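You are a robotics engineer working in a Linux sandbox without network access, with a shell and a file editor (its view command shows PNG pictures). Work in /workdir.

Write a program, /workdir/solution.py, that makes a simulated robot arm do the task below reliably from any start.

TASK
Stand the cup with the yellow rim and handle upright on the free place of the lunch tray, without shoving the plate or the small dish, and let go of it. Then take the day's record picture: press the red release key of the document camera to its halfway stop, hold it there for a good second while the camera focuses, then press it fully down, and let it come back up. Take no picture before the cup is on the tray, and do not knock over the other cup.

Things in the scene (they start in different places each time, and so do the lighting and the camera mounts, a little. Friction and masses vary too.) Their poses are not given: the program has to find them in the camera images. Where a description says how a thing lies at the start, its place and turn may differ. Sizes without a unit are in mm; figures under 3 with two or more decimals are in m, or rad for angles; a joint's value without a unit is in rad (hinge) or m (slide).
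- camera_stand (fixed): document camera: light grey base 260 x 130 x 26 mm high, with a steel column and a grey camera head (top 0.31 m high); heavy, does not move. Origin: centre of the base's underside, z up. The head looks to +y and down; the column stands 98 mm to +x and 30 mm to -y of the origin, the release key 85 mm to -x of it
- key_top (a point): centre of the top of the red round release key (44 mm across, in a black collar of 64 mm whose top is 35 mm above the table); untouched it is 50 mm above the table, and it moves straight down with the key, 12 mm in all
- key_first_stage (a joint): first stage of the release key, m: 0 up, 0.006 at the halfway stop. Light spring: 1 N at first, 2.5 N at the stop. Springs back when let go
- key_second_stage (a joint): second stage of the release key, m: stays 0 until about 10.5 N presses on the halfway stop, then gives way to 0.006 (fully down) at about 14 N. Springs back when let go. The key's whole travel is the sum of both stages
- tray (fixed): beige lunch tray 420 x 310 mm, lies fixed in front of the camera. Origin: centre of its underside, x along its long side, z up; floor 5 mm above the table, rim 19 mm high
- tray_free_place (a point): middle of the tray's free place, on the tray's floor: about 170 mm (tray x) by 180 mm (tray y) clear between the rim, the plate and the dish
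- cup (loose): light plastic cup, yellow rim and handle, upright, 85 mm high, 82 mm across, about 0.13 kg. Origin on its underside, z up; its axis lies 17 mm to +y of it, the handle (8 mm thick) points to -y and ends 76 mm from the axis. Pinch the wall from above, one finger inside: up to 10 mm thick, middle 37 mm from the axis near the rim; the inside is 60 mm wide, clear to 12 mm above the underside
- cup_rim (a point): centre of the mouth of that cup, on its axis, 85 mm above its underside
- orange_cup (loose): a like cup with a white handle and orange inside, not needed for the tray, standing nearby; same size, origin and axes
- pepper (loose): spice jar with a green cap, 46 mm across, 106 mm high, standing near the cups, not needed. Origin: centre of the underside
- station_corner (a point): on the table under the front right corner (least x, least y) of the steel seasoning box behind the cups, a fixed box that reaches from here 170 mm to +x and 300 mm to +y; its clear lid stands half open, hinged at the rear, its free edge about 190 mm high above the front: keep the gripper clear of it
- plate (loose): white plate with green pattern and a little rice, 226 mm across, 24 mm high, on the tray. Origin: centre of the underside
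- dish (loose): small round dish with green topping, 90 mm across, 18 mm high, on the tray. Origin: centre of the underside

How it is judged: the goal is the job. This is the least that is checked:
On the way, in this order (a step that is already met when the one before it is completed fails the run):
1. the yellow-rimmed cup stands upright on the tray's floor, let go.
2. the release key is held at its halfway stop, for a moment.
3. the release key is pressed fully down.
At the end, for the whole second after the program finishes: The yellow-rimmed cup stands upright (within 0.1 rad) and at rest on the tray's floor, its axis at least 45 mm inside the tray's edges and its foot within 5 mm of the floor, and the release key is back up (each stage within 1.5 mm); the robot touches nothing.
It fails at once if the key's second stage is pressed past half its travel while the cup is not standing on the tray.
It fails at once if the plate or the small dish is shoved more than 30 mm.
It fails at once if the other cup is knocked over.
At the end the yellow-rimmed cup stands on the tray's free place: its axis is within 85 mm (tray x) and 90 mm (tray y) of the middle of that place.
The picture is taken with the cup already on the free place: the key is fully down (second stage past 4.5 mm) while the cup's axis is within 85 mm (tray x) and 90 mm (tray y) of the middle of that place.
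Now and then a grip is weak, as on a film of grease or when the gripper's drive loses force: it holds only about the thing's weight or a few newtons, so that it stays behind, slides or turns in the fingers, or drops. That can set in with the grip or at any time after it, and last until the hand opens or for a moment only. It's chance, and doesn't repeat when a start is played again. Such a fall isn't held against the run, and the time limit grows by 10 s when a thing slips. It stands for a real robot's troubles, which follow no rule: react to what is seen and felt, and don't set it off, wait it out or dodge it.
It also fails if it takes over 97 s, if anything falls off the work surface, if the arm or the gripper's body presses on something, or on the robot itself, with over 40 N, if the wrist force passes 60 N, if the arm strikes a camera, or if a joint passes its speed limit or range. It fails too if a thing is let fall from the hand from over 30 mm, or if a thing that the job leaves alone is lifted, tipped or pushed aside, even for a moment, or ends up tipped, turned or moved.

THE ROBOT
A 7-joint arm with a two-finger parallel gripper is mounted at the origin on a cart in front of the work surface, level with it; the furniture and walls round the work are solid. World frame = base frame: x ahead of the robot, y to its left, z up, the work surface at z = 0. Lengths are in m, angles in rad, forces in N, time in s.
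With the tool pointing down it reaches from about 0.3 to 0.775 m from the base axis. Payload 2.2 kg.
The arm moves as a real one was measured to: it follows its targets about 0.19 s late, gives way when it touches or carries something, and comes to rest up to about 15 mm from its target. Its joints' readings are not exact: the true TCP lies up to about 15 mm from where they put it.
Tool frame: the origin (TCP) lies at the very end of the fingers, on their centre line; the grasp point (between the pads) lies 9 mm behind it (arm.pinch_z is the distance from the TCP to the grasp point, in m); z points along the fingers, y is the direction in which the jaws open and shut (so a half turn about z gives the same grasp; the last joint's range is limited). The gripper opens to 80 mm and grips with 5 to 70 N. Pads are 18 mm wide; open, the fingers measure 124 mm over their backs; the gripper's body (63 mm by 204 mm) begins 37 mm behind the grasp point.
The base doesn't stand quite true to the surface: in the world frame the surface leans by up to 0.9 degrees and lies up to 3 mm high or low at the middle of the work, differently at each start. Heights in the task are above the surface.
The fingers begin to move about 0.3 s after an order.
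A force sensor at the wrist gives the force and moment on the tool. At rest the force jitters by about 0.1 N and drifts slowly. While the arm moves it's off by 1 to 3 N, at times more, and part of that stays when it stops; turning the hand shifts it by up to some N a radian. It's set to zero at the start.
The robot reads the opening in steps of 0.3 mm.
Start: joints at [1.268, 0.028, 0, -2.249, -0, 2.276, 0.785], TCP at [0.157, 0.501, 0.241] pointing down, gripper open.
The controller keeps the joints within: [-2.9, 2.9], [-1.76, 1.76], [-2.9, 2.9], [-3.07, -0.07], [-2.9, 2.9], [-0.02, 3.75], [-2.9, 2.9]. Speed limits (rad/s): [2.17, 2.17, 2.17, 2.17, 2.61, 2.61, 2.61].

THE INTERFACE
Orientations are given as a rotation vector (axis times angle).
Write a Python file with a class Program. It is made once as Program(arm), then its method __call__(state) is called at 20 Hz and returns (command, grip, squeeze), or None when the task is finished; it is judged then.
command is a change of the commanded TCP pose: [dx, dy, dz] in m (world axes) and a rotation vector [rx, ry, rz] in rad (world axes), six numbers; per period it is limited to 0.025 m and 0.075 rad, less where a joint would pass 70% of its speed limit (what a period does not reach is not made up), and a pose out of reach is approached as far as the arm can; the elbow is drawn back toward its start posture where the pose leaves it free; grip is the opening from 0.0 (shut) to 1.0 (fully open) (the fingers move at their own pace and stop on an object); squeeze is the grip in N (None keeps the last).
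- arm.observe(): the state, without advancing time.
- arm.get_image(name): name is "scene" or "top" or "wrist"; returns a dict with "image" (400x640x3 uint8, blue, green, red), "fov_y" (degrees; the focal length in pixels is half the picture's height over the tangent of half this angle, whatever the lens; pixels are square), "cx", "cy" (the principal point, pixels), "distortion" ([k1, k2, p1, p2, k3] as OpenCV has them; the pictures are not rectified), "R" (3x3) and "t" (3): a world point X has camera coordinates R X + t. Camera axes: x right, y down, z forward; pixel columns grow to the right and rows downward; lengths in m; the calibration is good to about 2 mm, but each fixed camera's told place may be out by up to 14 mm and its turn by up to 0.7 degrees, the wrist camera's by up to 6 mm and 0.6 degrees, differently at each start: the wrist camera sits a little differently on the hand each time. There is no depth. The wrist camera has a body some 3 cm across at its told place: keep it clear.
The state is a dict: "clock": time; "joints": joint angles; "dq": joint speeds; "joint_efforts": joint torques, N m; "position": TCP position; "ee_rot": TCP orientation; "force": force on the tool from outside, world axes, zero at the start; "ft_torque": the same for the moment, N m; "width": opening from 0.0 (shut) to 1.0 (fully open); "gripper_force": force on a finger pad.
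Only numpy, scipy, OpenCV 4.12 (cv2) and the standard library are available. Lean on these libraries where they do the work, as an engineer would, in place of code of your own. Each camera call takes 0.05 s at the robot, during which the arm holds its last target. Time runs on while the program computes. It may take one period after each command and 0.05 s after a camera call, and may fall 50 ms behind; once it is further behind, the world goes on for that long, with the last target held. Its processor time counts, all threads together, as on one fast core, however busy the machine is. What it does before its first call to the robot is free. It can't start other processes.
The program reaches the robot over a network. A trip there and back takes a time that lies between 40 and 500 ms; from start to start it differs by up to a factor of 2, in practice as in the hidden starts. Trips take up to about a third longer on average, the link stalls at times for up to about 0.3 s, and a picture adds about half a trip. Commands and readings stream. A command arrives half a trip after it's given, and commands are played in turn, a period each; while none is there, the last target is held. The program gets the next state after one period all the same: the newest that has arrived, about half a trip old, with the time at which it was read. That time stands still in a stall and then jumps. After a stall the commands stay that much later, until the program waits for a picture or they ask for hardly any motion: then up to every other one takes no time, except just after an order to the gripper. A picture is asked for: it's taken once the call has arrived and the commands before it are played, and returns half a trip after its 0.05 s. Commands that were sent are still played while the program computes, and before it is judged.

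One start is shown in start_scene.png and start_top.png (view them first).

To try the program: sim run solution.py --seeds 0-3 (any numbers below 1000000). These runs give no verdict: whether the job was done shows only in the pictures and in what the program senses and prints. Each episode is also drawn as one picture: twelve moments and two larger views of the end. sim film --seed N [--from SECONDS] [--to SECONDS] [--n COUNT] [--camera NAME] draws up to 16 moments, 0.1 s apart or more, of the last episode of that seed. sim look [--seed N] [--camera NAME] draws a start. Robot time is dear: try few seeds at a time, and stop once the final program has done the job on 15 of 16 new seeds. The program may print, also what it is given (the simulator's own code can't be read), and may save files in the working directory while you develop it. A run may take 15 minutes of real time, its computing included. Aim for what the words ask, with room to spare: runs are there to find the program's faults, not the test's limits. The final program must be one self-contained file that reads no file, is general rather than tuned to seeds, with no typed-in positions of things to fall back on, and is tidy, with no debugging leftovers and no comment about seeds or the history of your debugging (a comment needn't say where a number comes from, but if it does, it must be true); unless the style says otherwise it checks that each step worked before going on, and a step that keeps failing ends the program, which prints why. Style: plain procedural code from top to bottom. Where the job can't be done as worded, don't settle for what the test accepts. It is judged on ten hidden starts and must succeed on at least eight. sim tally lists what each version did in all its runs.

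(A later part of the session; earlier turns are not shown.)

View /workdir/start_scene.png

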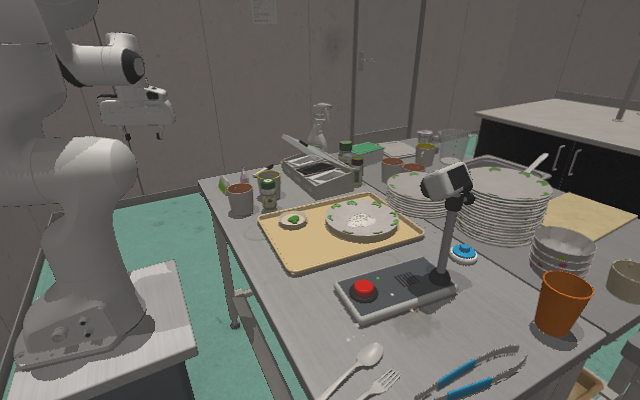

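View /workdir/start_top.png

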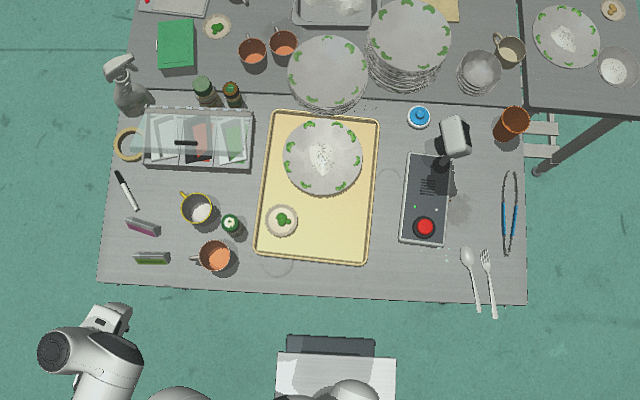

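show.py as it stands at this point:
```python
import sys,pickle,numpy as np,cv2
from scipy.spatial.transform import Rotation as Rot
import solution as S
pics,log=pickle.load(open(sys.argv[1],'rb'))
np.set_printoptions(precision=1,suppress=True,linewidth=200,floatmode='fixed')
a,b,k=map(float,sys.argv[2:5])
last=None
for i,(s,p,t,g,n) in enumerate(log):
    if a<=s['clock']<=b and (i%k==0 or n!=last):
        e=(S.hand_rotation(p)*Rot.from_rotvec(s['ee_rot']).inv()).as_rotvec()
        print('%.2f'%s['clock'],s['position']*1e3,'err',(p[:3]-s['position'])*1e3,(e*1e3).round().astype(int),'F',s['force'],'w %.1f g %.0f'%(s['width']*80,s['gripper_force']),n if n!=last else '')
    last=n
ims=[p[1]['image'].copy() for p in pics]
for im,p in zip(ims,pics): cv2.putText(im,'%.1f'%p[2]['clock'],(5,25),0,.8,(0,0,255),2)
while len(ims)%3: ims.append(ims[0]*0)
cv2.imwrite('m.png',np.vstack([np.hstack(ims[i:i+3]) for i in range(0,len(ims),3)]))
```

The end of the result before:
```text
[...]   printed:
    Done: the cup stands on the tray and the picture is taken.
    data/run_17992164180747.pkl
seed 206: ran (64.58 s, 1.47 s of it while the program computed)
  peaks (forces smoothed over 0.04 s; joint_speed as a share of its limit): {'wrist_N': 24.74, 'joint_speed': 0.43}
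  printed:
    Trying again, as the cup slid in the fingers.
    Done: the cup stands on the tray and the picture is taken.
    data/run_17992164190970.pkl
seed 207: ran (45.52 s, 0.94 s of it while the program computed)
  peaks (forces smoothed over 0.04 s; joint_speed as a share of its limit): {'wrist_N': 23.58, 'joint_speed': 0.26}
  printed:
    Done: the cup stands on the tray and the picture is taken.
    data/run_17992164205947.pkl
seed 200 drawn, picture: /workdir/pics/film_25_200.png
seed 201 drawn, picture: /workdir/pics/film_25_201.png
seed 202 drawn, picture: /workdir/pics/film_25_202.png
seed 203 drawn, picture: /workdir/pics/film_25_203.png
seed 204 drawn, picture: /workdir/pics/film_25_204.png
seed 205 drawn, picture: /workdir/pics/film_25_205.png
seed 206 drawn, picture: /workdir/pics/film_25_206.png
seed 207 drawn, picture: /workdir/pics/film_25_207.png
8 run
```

```bash
cd /workdir; python3 t_clear.py data/run_17992163* data/run_17992164*; python3 show.py data/run_17992164190970.pkl 11.5 19 3 | cut -c1-170
cat > t_key2.py <<'E'
import sys,pickle,numpy as np
for f in sys.argv[1:]:
    pics,log=pickle.load(open(f,'rb'))
    h=[(s['clock'],s['force'][2],s['position'][2]) for s,p,t,g,n in log if 'hold_halfway' in n]
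    if not h: continue
    h=np.array(h); k=[s for s,p,t,g,n in log if 'press_key' in n]; z0=np.mean([s['force'][2] for s,p,t,g,n in log if n=='press_key/hold' and s['clock']<h[0,0]][-5:])
    sd=[s['force'][2] for s,p,t,g,n in log if 'set_down' in n]; cl=[s['gripper_force'] for s,p,t,g,n in log if n=='move_cup/move' and s['width']>.02]
    print(f[-10:],'hold %.1fs F %.1f..%.1f dz %.2fmm'%(np.ptp(h[:,0]),h[:,1].min()-z0,h[:,1].max()-z0,np.ptp(h[:,2])*1e3),'full %.1fN %.1fmm'%(max(s['force'][2] for s in k)-z0,1e3*(h[-1,2]-min(s['position'][2] for s in k))),'setdown %.1fN'%np.ptp(sd),'min pad %.0f'%min(cl))
E
python3 t_key2.py data/run_17992163* data/run_17992164*
```

View /workdir/m.png

```text
699914.pkl {'hand-orange': 31, 'hand-pepper': 10, 'hand-box': 5, 'cup-orange': 16, 'cup-pepper': 23} foot over tray rim 48
     moved mm (orange, pepper, dish, plate) [0.1, 0.4, 0.2, 0.4]
700288.pkl {'hand-orange': 33, 'hand-card': 39, 'cup-orange': 14} foot over tray rim 44
     moved mm (orange, pepper, dish, plate) [0.2, 0.5, 0.2, 0.5]
701241.pkl {'hand-pepper': 37, 'hand-card': 37} foot over tray rim 50
     moved mm (orange, pepper, dish, plate) [0.2, 0.6, 0.0, 1.7]
704497.pkl {'hand-pepper': 26, 'hand-box': 19, 'cup-pepper': 38} foot over tray rim 40
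     moved mm (orange, pepper, dish, plate) [0.2, 0.5, 0.0, 1.8]
159566.pkl {'hand-orange': 36, 'hand-pepper': 30, 'hand-box': 27, 'cup-box': 19} foot over tray rim 41
     moved mm (orange, pepper, dish, plate) [0.4, 0.2, 0.1, 0.7]
180747.pkl {'hand-box': 19, 'cup-box': 24} foot over tray rim 39
     moved mm (orange, pepper, dish, plate) [0.0, 0.1, 0.0, 1.5]
190970.pkl {'hand-orange': 27, 'hand-pepper': 33, 'hand-box': 26, 'hand-card': 30, 'cup-orange': 17, 'cup-pepper': 38} foot over tray rim 39
     moved mm (orange, pepper, dish, plate) [0.1, 0.4, 0.0, 1.6]
205947.pkl {'hand-orange': 33} foot over tray rim 38
     moved mm (orange, pepper, dish, plate) [0.1, 0.6, 0.0, 0.3]
11.57 [538.2 443.7  64.1] err [ 3.6  3.5 -4.0] [ 3 -1  2] F [-0.0 -0.1  0.4] w 40.0 g 0 move_cup/grasp_cup/set_grip/hold
11.72 [538.1 443.8  64.1] err [ 3.7  3.4 -4.0] [ 2 -1  2] F [-0.1 -0.1  0.3] w 40.0 g 0 
11.88 [538.0 443.9  64.1] err [ 3.8  3.3 -4.0] [ 2 -2  2] F [ 0.2 -0.1  0.3] w 40.0 g 0 
12.04 [538.0 444.0  64.1] err [ 3.9  3.2 -4.0] [ 1 -2  2] F [0.1 0.0 0.1] w 40.0 g 0 
12.18 [537.9 444.1  64.1] err [ 3.9  3.2 -4.0] [ 1 -2  2] F [ 0.2 -0.3  0.2] w 40.0 g 0 
12.34 [537.9 444.1  64.1] err [ 3.9  3.2 -4.0] [ 1 -2  2] F [ 0.0 -0.2  0.4] w 38.5 g 0 
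12.49 [537.9 444.1  64.1] err [ 3.9  3.2 -4.0] [ 1 -2  2] F [0.1 0.0 0.3] w 25.1 g 0 
12.64 [537.9 444.4  64.2] err [ 3.9  2.9 -4.0] [ 0 -2  2] F [ 0.1  0.4 -0.1] w 10.3 g 0 
12.78 [537.9 444.5  63.5] err [ 3.9  2.8 -3.4] [-1 -2  2] F [ 0.1 -0.0 -0.9] w 4.3 g 41 
12.87 [538.0 444.5  63.4] err [ 3.7  2.9 -2.9] [-1 -2  2] F [-0.0 -0.1  0.5] w 4.3 g 41 move_cup/move
12.92 [538.0 444.5  63.4] err [ 3.3  3.3 -2.1] [-1 -2  2] F [-0.0  0.1  0.5] w 4.3 g 41 
13.08 [537.9 444.5  63.4] err [1.2 5.4 2.5] [-1 -2  2] F [0.1 0.0 0.7] w 4.3 g 41 
13.23 [537.9 444.5  63.4] err [-2.6  9.2 10.5] [-1 -2  2] F [-0.0 -0.0  0.8] w 4.3 g 41 
13.38 [537.9 444.6  63.4] err [-3.1  9.7 19.8] [-1 -1  2] F [ 0.1 -0.1  0.3] w 4.3 g 41 
13.52 [537.3 445.6  63.6] err [-2.6  8.8 25.2] [-1 -1  0] F [ 0.5  0.1 -1.5] w 4.3 g 41 
13.67 [536.0 449.7  65.2] err [-1.2  4.6 25.0] [-4  1 -4] F [ 0.3  0.0 -1.8] w 4.3 g 41 move_cup/look_at_held_cup/look/hold
13.80 [535.3 454.8  69.7] err [-0.6 -0.5 20.4] [-10   7 -10] F [ 0.1  0.1 -1.7] w 4.3 g 41 
13.97 [536.8 458.3  78.4] err [-2.0 -4.0 11.8] [-18  17 -12] F [ 0.1  0.2 -0.7] w 4.3 g 41 
14.03 [537.3 458.6  80.4] err [-2.6 -4.3  9.2] [-19  18 -11] F [ 0.4  0.2 -1.0] w 4.3 g 41 move_cup/set_down/move
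14.65 [538.2 457.1  83.6] err [-3.4 -2.7  3.7] [-17  17  -8] F [ 0.1 -0.2 -1.3] w 4.3 g 41 
14.84 [538.1 457.1  83.6] err [-3.4 -2.7 -2.8] [-17  17  -8] F [-0.0 -0.1 -1.2] w 4.3 g 41 
15.00 [538.1 457.0  83.6] err [-3.3 -2.7 -7.0] [-17  17  -8] F [ 0.2 -0.3 -1.4] w 4.3 g 41 
15.09 [537.8 456.8  83.5] err [-3.1 -2.4 -7.3] [-16  16  -8] F [ 0.2  0.0 -1.6] w 4.3 g 41 move_cup/set_down/hold
15.14 [537.7 456.6  83.4] err [-2.9 -2.3 -7.2] [-15  15  -8] F [ 0.4 -0.3 -1.3] w 4.3 g 41 
15.29 [537.2 456.2  82.1] err [-2.5 -1.9 -6.0] [-14  13  -7] F [-0.1 -0.2 -1.0] w 4.3 g 41 
15.45 [536.1 455.1  78.0] err [-1.4 -0.8 -1.8] [-10   8  -7] F [ 0.2  0.1 -1.5] w 4.3 g 41 
15.60 [535.3 454.4  75.0] err [-0.6 -0.1  0.2] [-7  5 -7] F [ 0.0 -0.1 -1.4] w 4.3 g 41 move_cup/set_down/push_down
15.74 [535.2 454.3  74.5] err [-0.4  0.0 -2.0] [-7  5 -7] F [ 0.2  0.1 -1.1] w 4.3 g 41 
15.88 [535.0 454.2  74.5] err [-0.3  0.1 -4.6] [-6  4 -6] F [ 0.1 -0.0 -1.2] w 4.3 g 41 
16.03 [534.8 454.0  74.4] err [-0.0  0.3 -7.1] [-5  3 -6] F [ 0.2 -0.1 -1.1] w 4.3 g 41 
16.19 [534.4 453.8  73.2] err [ 0.3  0.6 -8.6] [-4  2 -6] F [ 0.4  0.1 -1.1] w 4.3 g 41 
16.34 [533.7 453.1  70.7] err [ 1.1  1.2 -8.8] [-2 -1 -6] F [ 0.2  0.2 -1.7] w 4.3 g 41 
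16.50 [532.8 452.4  67.6] err [ 1.9  2.0 -8.4] [ 1 -4 -6] F [-0.0 -0.0 -1.2] w 4.3 g 41 
16.64 [532.1 451.7  65.1] err [ 2.6  2.6 -8.7] [ 4 -7 -6] F [ 0.6 -0.0 -1.2] w 4.3 g 41 
16.76 [531.6 451.2  63.3] err [ 3.1  3.1 -9.1] [ 6 -9 -5] F [-0.5 -0.1  3.9] w 4.3 g 41 
16.95 [531.9 451.7  63.2] err [  2.8   2.6 -10.1] [ 5 -8 -5] F [-0.3 -0.1  1.5] w 4.3 g 41 
17.08 [532.1 451.9  63.1] err [  2.7   2.5 -10.6] [ 5 -8 -5] F [-0.4 -0.5  3.3] w 4.3 g 41 
17.13 [532.1 451.9  63.1] err [  2.6   2.4 -10.6] [ 5 -8 -5] F [-0.7 -0.7  3.5] w 4.3 g 41 move_cup/set_down/set_grip/hold
17.25 [532.2 452.1  63.0] err [  2.5   2.2 -10.5] [ 5 -8 -5] F [-1.1 -0.7  4.1] w 4.3 g 41 
17.39 [532.2 452.1  63.0] err [  2.5   2.2 -10.5] [ 5 -8 -5] F [-0.8 -0.9  4.8] w 4.3 g 41 
17.54 [532.3 452.2  63.0] err [  2.5   2.1 -10.5] [ 5 -8 -5] F [-1.1 -1.1  5.0] w 4.3 g 41 
17.70 [532.3 452.2  63.0] err [  2.5   2.1 -10.5] [ 5 -8 -5] F [-1.2 -1.0  5.0] w 4.3 g 41 
17.85 [532.0 451.6  60.9] err [ 2.8  2.7 -8.4] [  6 -10  -5] F [0.4 0.1 0.5] w 12.8 g 0 
18.00 [531.3 450.9  56.3] err [ 3.5  3.5 -3.8] [ 10 -14  -5] F [-0.0 -0.2 -0.0] w 27.4 g 0 
18.14 [531.3 450.9  54.6] err [ 3.4  3.4 -2.2] [ 11 -14  -5] F [0.1 0.0 0.2] w 38.7 g 0 
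18.29 [531.7 451.3  55.0] err [ 3.0  3.0 -2.5] [ 10 -14  -5] F [ 0.2 -0.1  0.4] w 40.0 g 0 
18.40 [531.9 451.5  55.2] err [ 2.8  2.8 -1.2] [ 10 -13  -5] F [0.3 0.2 0.2] w 40.0 g 0 find_cup/locate_cup/rise/move
18.45 [532.0 451.5  55.3] err [2.8 2.8 1.7] [ 10 -13  -5] F [0.0 0.1 0.4] w 40.0 g 0 
18.60 [532.0 451.5  55.3] err [ 2.8  2.8 19.4] [ 10 -13  -5] F [0.1 0.0 0.2] w 40.0 g 0 
18.71 [532.0 451.5  55.3] err [ 2.8  2.8 50.5] [ 10 -13  -5] F [ 0.3 -0.0  0.2] w 40.0 g 0 
18.88 [532.4 451.9  55.8] err [ 2.4  2.4 85.5] [  9 -12  -5] F [ 0.1 -0.5  0.1] w 40.0 g 0 
699914.pkl hold 1.7s F 5.2..6.3 dz 0.09mm full 21.3N 6.9mm setdown 7.0N min pad 39
700288.pkl hold 1.6s F 5.3..6.8 dz 0.11mm full 21.9N 6.8mm setdown 9.3N min pad 40
701241.pkl hold 1.7s F 5.1..6.8 dz 0.12mm full 21.2N 6.8mm setdown 9.2N min pad 38
704497.pkl hold 1.7s F 5.3..6.7 dz 0.11mm full 21.8N 6.8mm setdown 9.9N min pad 40
159566.pkl hold 1.7s F 5.1..6.2 dz 0.08mm full 21.3N 6.8mm setdown 8.7N min pad 40
180747.pkl hold 1.7s F 5.3..6.1 dz 0.07mm full 21.2N 6.9mm setdown 7.9N min pad 40
190970.pkl hold 1.7s F 5.1..6.3 dz 0.05mm full 21.8N 6.8mm setdown 8.4N min pad 40
205947.pkl hold 1.6s F 5.5..6.8 dz 0.09mm full 21.6N 6.8mm setdown 6.0N min pad 31
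```

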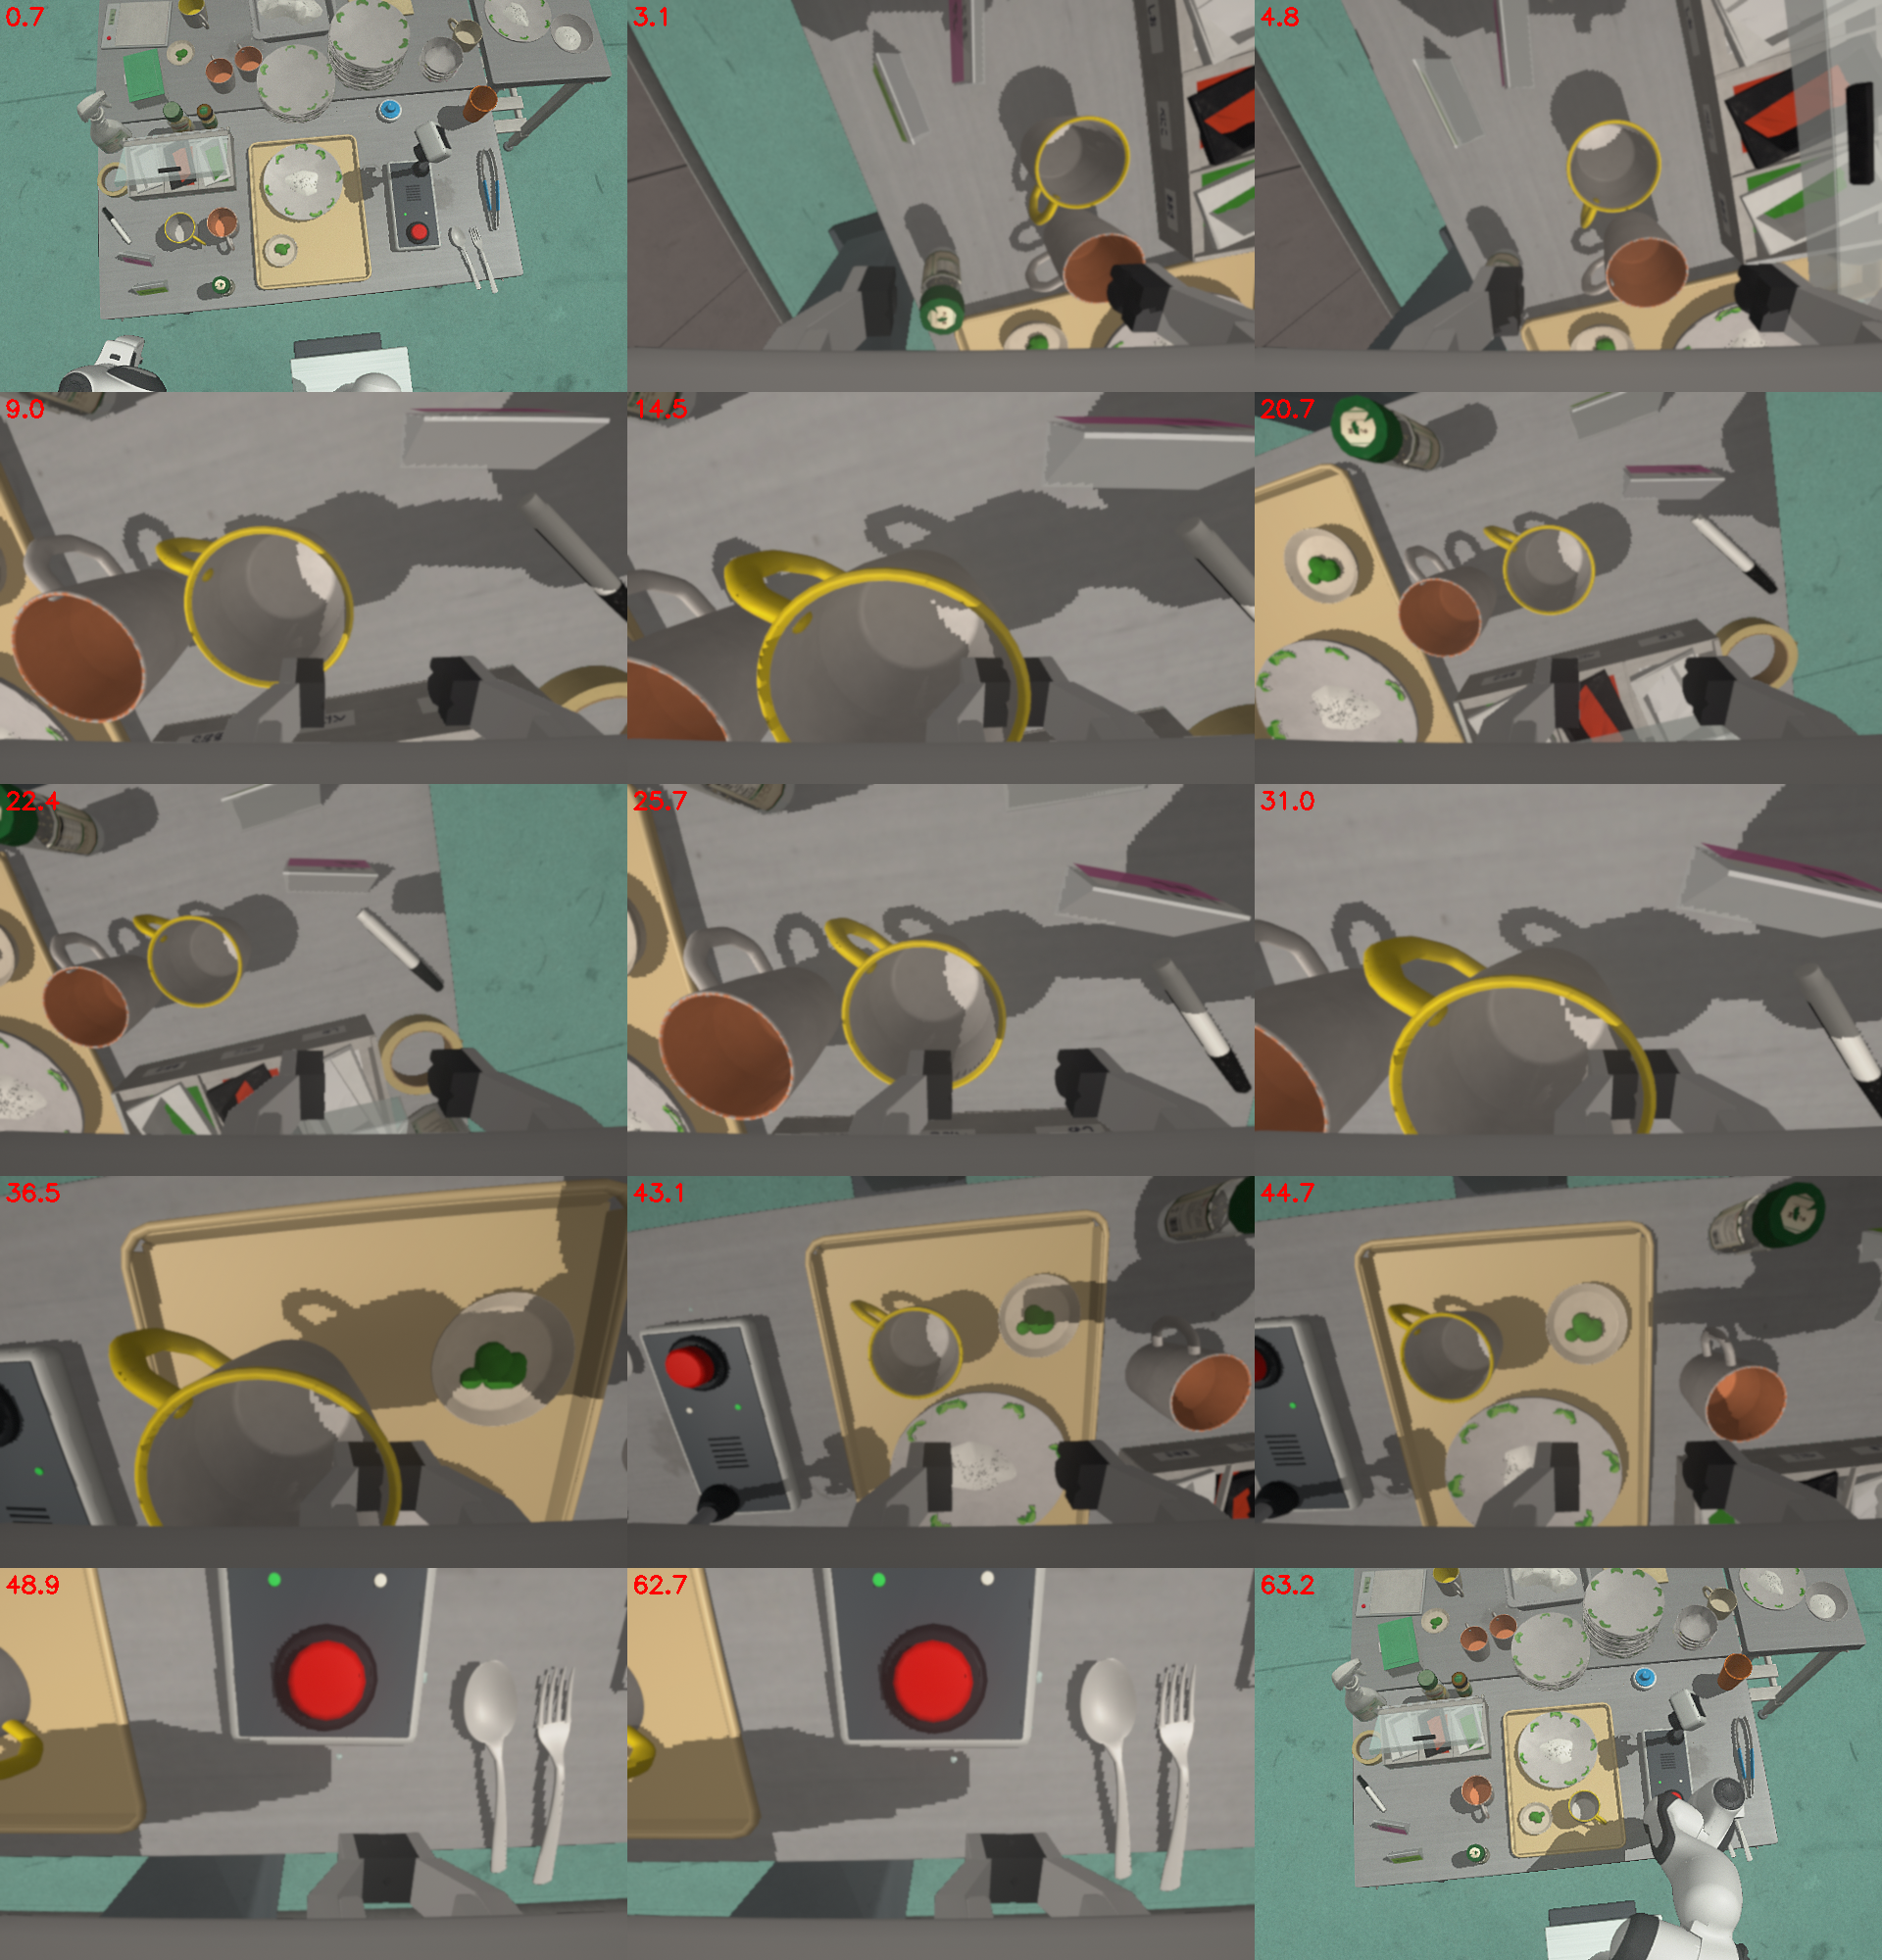

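```bash
cd /workdir; cat > t_held.py <<'E'
import sys,pickle,glob,numpy as np,solution as S
from scipy.spatial.transform import Rotation as Rot
np.set_printoptions(precision=3,suppress=True,linewidth=200)
for f in sys.argv[1:]:
    pics,log=pickle.load(open(f,'rb')); L=S.find_layout(pics[0][1])
    cup=S.search_cup([S.yellow_rays(pics[i][1],np.r_[L.cup,.085]) for i in (1,2)])
    seen,e=S.fit_cup(cup,[S.yellow_rays(pics[3][1],cup[:3])],free=3)
    s=[s for s,p,t,g,n in log if n=='move_cup/move'][0]; R=Rot.from_rotvec(s['ee_rot']); g=S.carried(seen,R.inv(),-R.inv().apply(s['position']))
    s=pics[4][2]; R=Rot.from_rotvec(s['ee_rot']); ex=S.carried(g,R,s['position']); c,e=S.fit_cup(ex,[S.yellow_rays(pics[4][1],ex[:3])]); h=S.carried(c,R.inv(),-R.inv().apply(s['position']))
    print(f[-10:],'tilt0 %.3f'%S.cup_tilt(cup),(seen-cup)[:3],g[:3],h[:3],S.cup_axes(g)[:,2],S.cup_axes(h)[:,2],e)
E
python3 t_held.py data/run_17992163* data/run_17992164* data/run_17992155*
cat > t_when.py <<'E'
import sys,pickle,numpy as np,solution as S
from scipy.spatial.transform import Rotation as Rot
pics,log=pickle.load(open(sys.argv[1],'rb')); L=S.find_layout(pics[0][1])
cup=S.search_cup([S.yellow_rays(pics[i][1],np.r_[L.cup,.085]) for i in (1,2)]); sh=cup[:3]-np.r_[L.cup,.085]; ob=L.obstacles+np.r_[sh[:2],0,sh[2]]
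for s,p,t,g,n in log[::4]:
    R=Rot.from_rotvec(s['ee_rot']); pts=s['position']+R.apply(S.HAND_POSTS[:,[0,1,3]]); P=np.c_[pts[:,:2],S.HAND_POSTS[:,2],pts[:,2]]
    gap=np.maximum(S.side_gaps(P,ob),P[:,None,3]-ob[:,3]); b=gap[:,4:27].min(1); q=gap[:,2]
    if min(b.min(),q.min())<.024: print(s['clock'],n,s['position'].round(3),p[5].round(2),'box',b.min().round(3),b.argmin(),'pep',q.min().round(3),q.argmin())
E
python3 t_when.py data/run_17992163699914.pkl;  python3 show.py data/run_17992163699914.pkl 0 0 3 >/dev/null
```

View /workdir/m.png

```text
699914.pkl tilt0 0.041 [-0.005 -0.001 -0.   ] [ 0.001 -0.037 -0.016] [-0.003 -0.038 -0.018] [ 0.043 -0.104 -0.994] [ 0.025 -0.059 -0.998] 1.0
700288.pkl tilt0 0.071 [ 0.001 -0.002  0.   ] [-0.001 -0.037 -0.017] [-0.004 -0.041 -0.021] [ 0.072 -0.064 -0.995] [ 0.076 -0.057 -0.996] 1.0
701241.pkl tilt0 0.053 [-0.003 -0.004  0.003] [-0.001 -0.038 -0.017] [ 0.002 -0.039 -0.019] [ 0.045 -0.061 -0.997] [ 0.022 -0.04  -0.999] 1.0
704497.pkl tilt0 0.055 [-0.004  0.     0.   ] [-0.    -0.038 -0.017] [-0.001 -0.041 -0.019] [ 0.05  -0.073 -0.996] [ 0.054 -0.086 -0.995] 1.0
159566.pkl tilt0 0.033 [-0.003  0.003  0.001] [ 0.002  0.04  -0.015] [ 0.001  0.038 -0.016] [ 0.007  0.048 -0.999] [ 0.027  0.076 -0.997] 1.0
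180747.pkl tilt0 0.055 [-0.003  0.001 -0.   ] [ 0.003 -0.04  -0.016] [ 0.004 -0.042 -0.018] [-0.042 -0.116 -0.992] [ 0.021 -0.068 -0.997] 1.0
190970.pkl tilt0 0.051 [-0.007 -0.003  0.001] [-0.003 -0.036 -0.016] [ 0.018 -0.045 -0.03 ] [ 0.047 -0.057 -0.997] [ 0.006 -0.363 -0.932] 0.855
205947.pkl tilt0 0.021 [-0.003  0.001  0.001] [ 0.001 -0.039 -0.018] [ 0.005 -0.042 -0.019] [ 0.003 -0.109 -0.994] [ 0.024 -0.052 -0.998] 1.0
484816.pkl tilt0 0.068 [-0.003 -0.001  0.001] [-0.    -0.037 -0.017] [-0.005 -0.041 -0.018] [ 0.061 -0.108 -0.992] [ 0.041 -0.039 -0.998] 1.0
486291.pkl tilt0 0.046 [-0.006 -0.001  0.003] [ 0.001 -0.039 -0.017] [ 0.001 -0.037 -0.017] [ 0.011 -0.132 -0.991] [ 0.045 -0.065 -0.997] 1.0
491530.pkl tilt0 0.054 [-0.009  0.     0.002] [ 0.001 -0.037 -0.016] [ 0.002 -0.038 -0.019] [ 0.044 -0.118 -0.992] [ 0.023 -0.088 -0.996] 1.0
492828.pkl tilt0 0.049 [-0.006  0.003  0.002] [ 0.004 -0.04  -0.018] [-0.001 -0.041 -0.019] [-0.035 -0.113 -0.993] [ 0.006 -0.059 -0.998] 1.0
982142.pkl tilt0 0.059 [-0.006  0.001  0.002] [-0.    -0.037 -0.015] [-0.002 -0.037 -0.017] [ 0.057 -0.103 -0.993] [ 0.023 -0.065 -0.998] 1.0
7.0333 move_cup/grasp_cup/hold [0.517 0.336 0.148] 1.79 box 0.008 8 pep 0.044 1
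7.2167 move_cup/grasp_cup/look/hold [0.518 0.336 0.127] 1.79 box 0.007 8 pep 0.031 1
7.4333 move_cup/grasp_cup/look/hold [0.519 0.336 0.12 ] 1.79 box 0.007 8 pep 0.031 1
8.1333 move_cup/grasp_cup/move [0.52  0.337 0.118] 1.79 box 0.005 8 pep 0.03 1
8.2917 move_cup/grasp_cup/move [0.52  0.337 0.118] 1.79 box 0.005 8 pep 0.03 1
8.5333 move_cup/grasp_cup/move [0.52  0.337 0.117] 1.79 box 0.006 8 pep 0.03 1
8.7333 move_cup/grasp_cup/move [0.518 0.336 0.114] 1.79 box 0.008 8 pep 0.031 1
8.925 move_cup/grasp_cup/move [0.514 0.335 0.108] 1.79 box 0.012 8 pep 0.033 1
9.0917 move_cup/grasp_cup/move [0.511 0.334 0.103] 1.79 box 0.015 8 pep 0.034 1
9.3333 move_cup/grasp_cup/move [0.509 0.333 0.1  ] 1.79 box 0.018 8 pep 0.035 1
9.5333 move_cup/grasp_cup/move [0.508 0.332 0.097] 1.79 box 0.019 8 pep 0.035 15
9.725 move_cup/grasp_cup/move [0.506 0.331 0.091] 1.79 box 0.02 8 pep 0.029 15
9.9167 move_cup/grasp_cup/move [0.505 0.331 0.081] 1.79 box 0.021 8 pep 0.02 15
10.1083 move_cup/grasp_cup/hold [0.504 0.33  0.071] 1.79 box 0.022 8 pep 0.014 14
10.325 move_cup/grasp_cup/hold [0.503 0.33  0.063] 1.79 box 0.023 8 pep 0.014 14
10.5333 move_cup/grasp_cup/hold [0.503 0.33  0.061] 1.79 box 0.023 8 pep 0.014 14
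10.7167 move_cup/grasp_cup/set_grip/hold [0.503 0.33  0.061] 1.79 box 0.023 8 pep 0.014 14
10.925 move_cup/grasp_cup/set_grip/hold [0.503 0.33  0.061] 1.79 box 0.023 8 pep 0.014 14
11.0 move_cup/grasp_cup/set_grip/hold [0.503 0.33  0.061] 1.79 box 0.023 8 pep 0.014 14
11.325 move_cup/grasp_cup/set_grip/hold [0.503 0.33  0.061] 1.79 box 0.023 8 pep 0.014 14
11.5167 move_cup/grasp_cup/set_grip/hold [0.503 0.33  0.061] 1.79 box 0.023 8 pep 0.014 14
11.6917 move_cup/grasp_cup/set_grip/hold [0.503 0.33  0.06 ] 1.79 box 0.023 8 pep 0.014 14
11.9 move_cup/move [0.503 0.33  0.06 ] 1.79 box 0.023 8 pep 0.014 14
12.1417 move_cup/move [0.503 0.33  0.06 ] 1.79 box 0.023 8 pep 0.014 14
12.275 move_cup/move [0.503 0.33  0.06 ] 1.79 box 0.023 8 pep 0.014 14
12.5333 move_cup/move [0.503 0.331 0.061] 1.79 box 0.024 8 pep 0.012 14
12.675 move_cup/look_at_held_cup/look/hold [0.502 0.334 0.064] 1.79 box 0.024 8 pep 0.01 14
12.925 move_cup/move [0.504 0.337 0.077] 1.79 box 0.023 8 pep 0.018 15
13.75 move_cup/move [0.502 0.335 0.08 ] 1.79 box 0.025 8 pep 0.021 15
13.9583 move_cup/move [0.502 0.335 0.08 ] 1.79 box 0.025 8 pep 0.021 15
14.15 move_cup/move [0.502 0.334 0.083] 1.79 box 0.025 8 pep 0.023 15
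15.5417 move_cup/move [0.505 0.313 0.177] 1.79 box 0.021 8 pep 0.073 1
15.7583 move_cup/move [0.521 0.282 0.176] 1.79 box 0.02 15 pep 0.086 1
15.9583 move_cup/move [0.535 0.254 0.176] 1.79 box 0.021 15 pep 0.115 15
16.1417 move_cup/move [0.546 0.23  0.177] 1.79 box 0.021 15 pep 0.122 13
16.3583 move_cup/move [0.557 0.2   0.177] 1.79 box 0.022 15 pep 0.153 16
```

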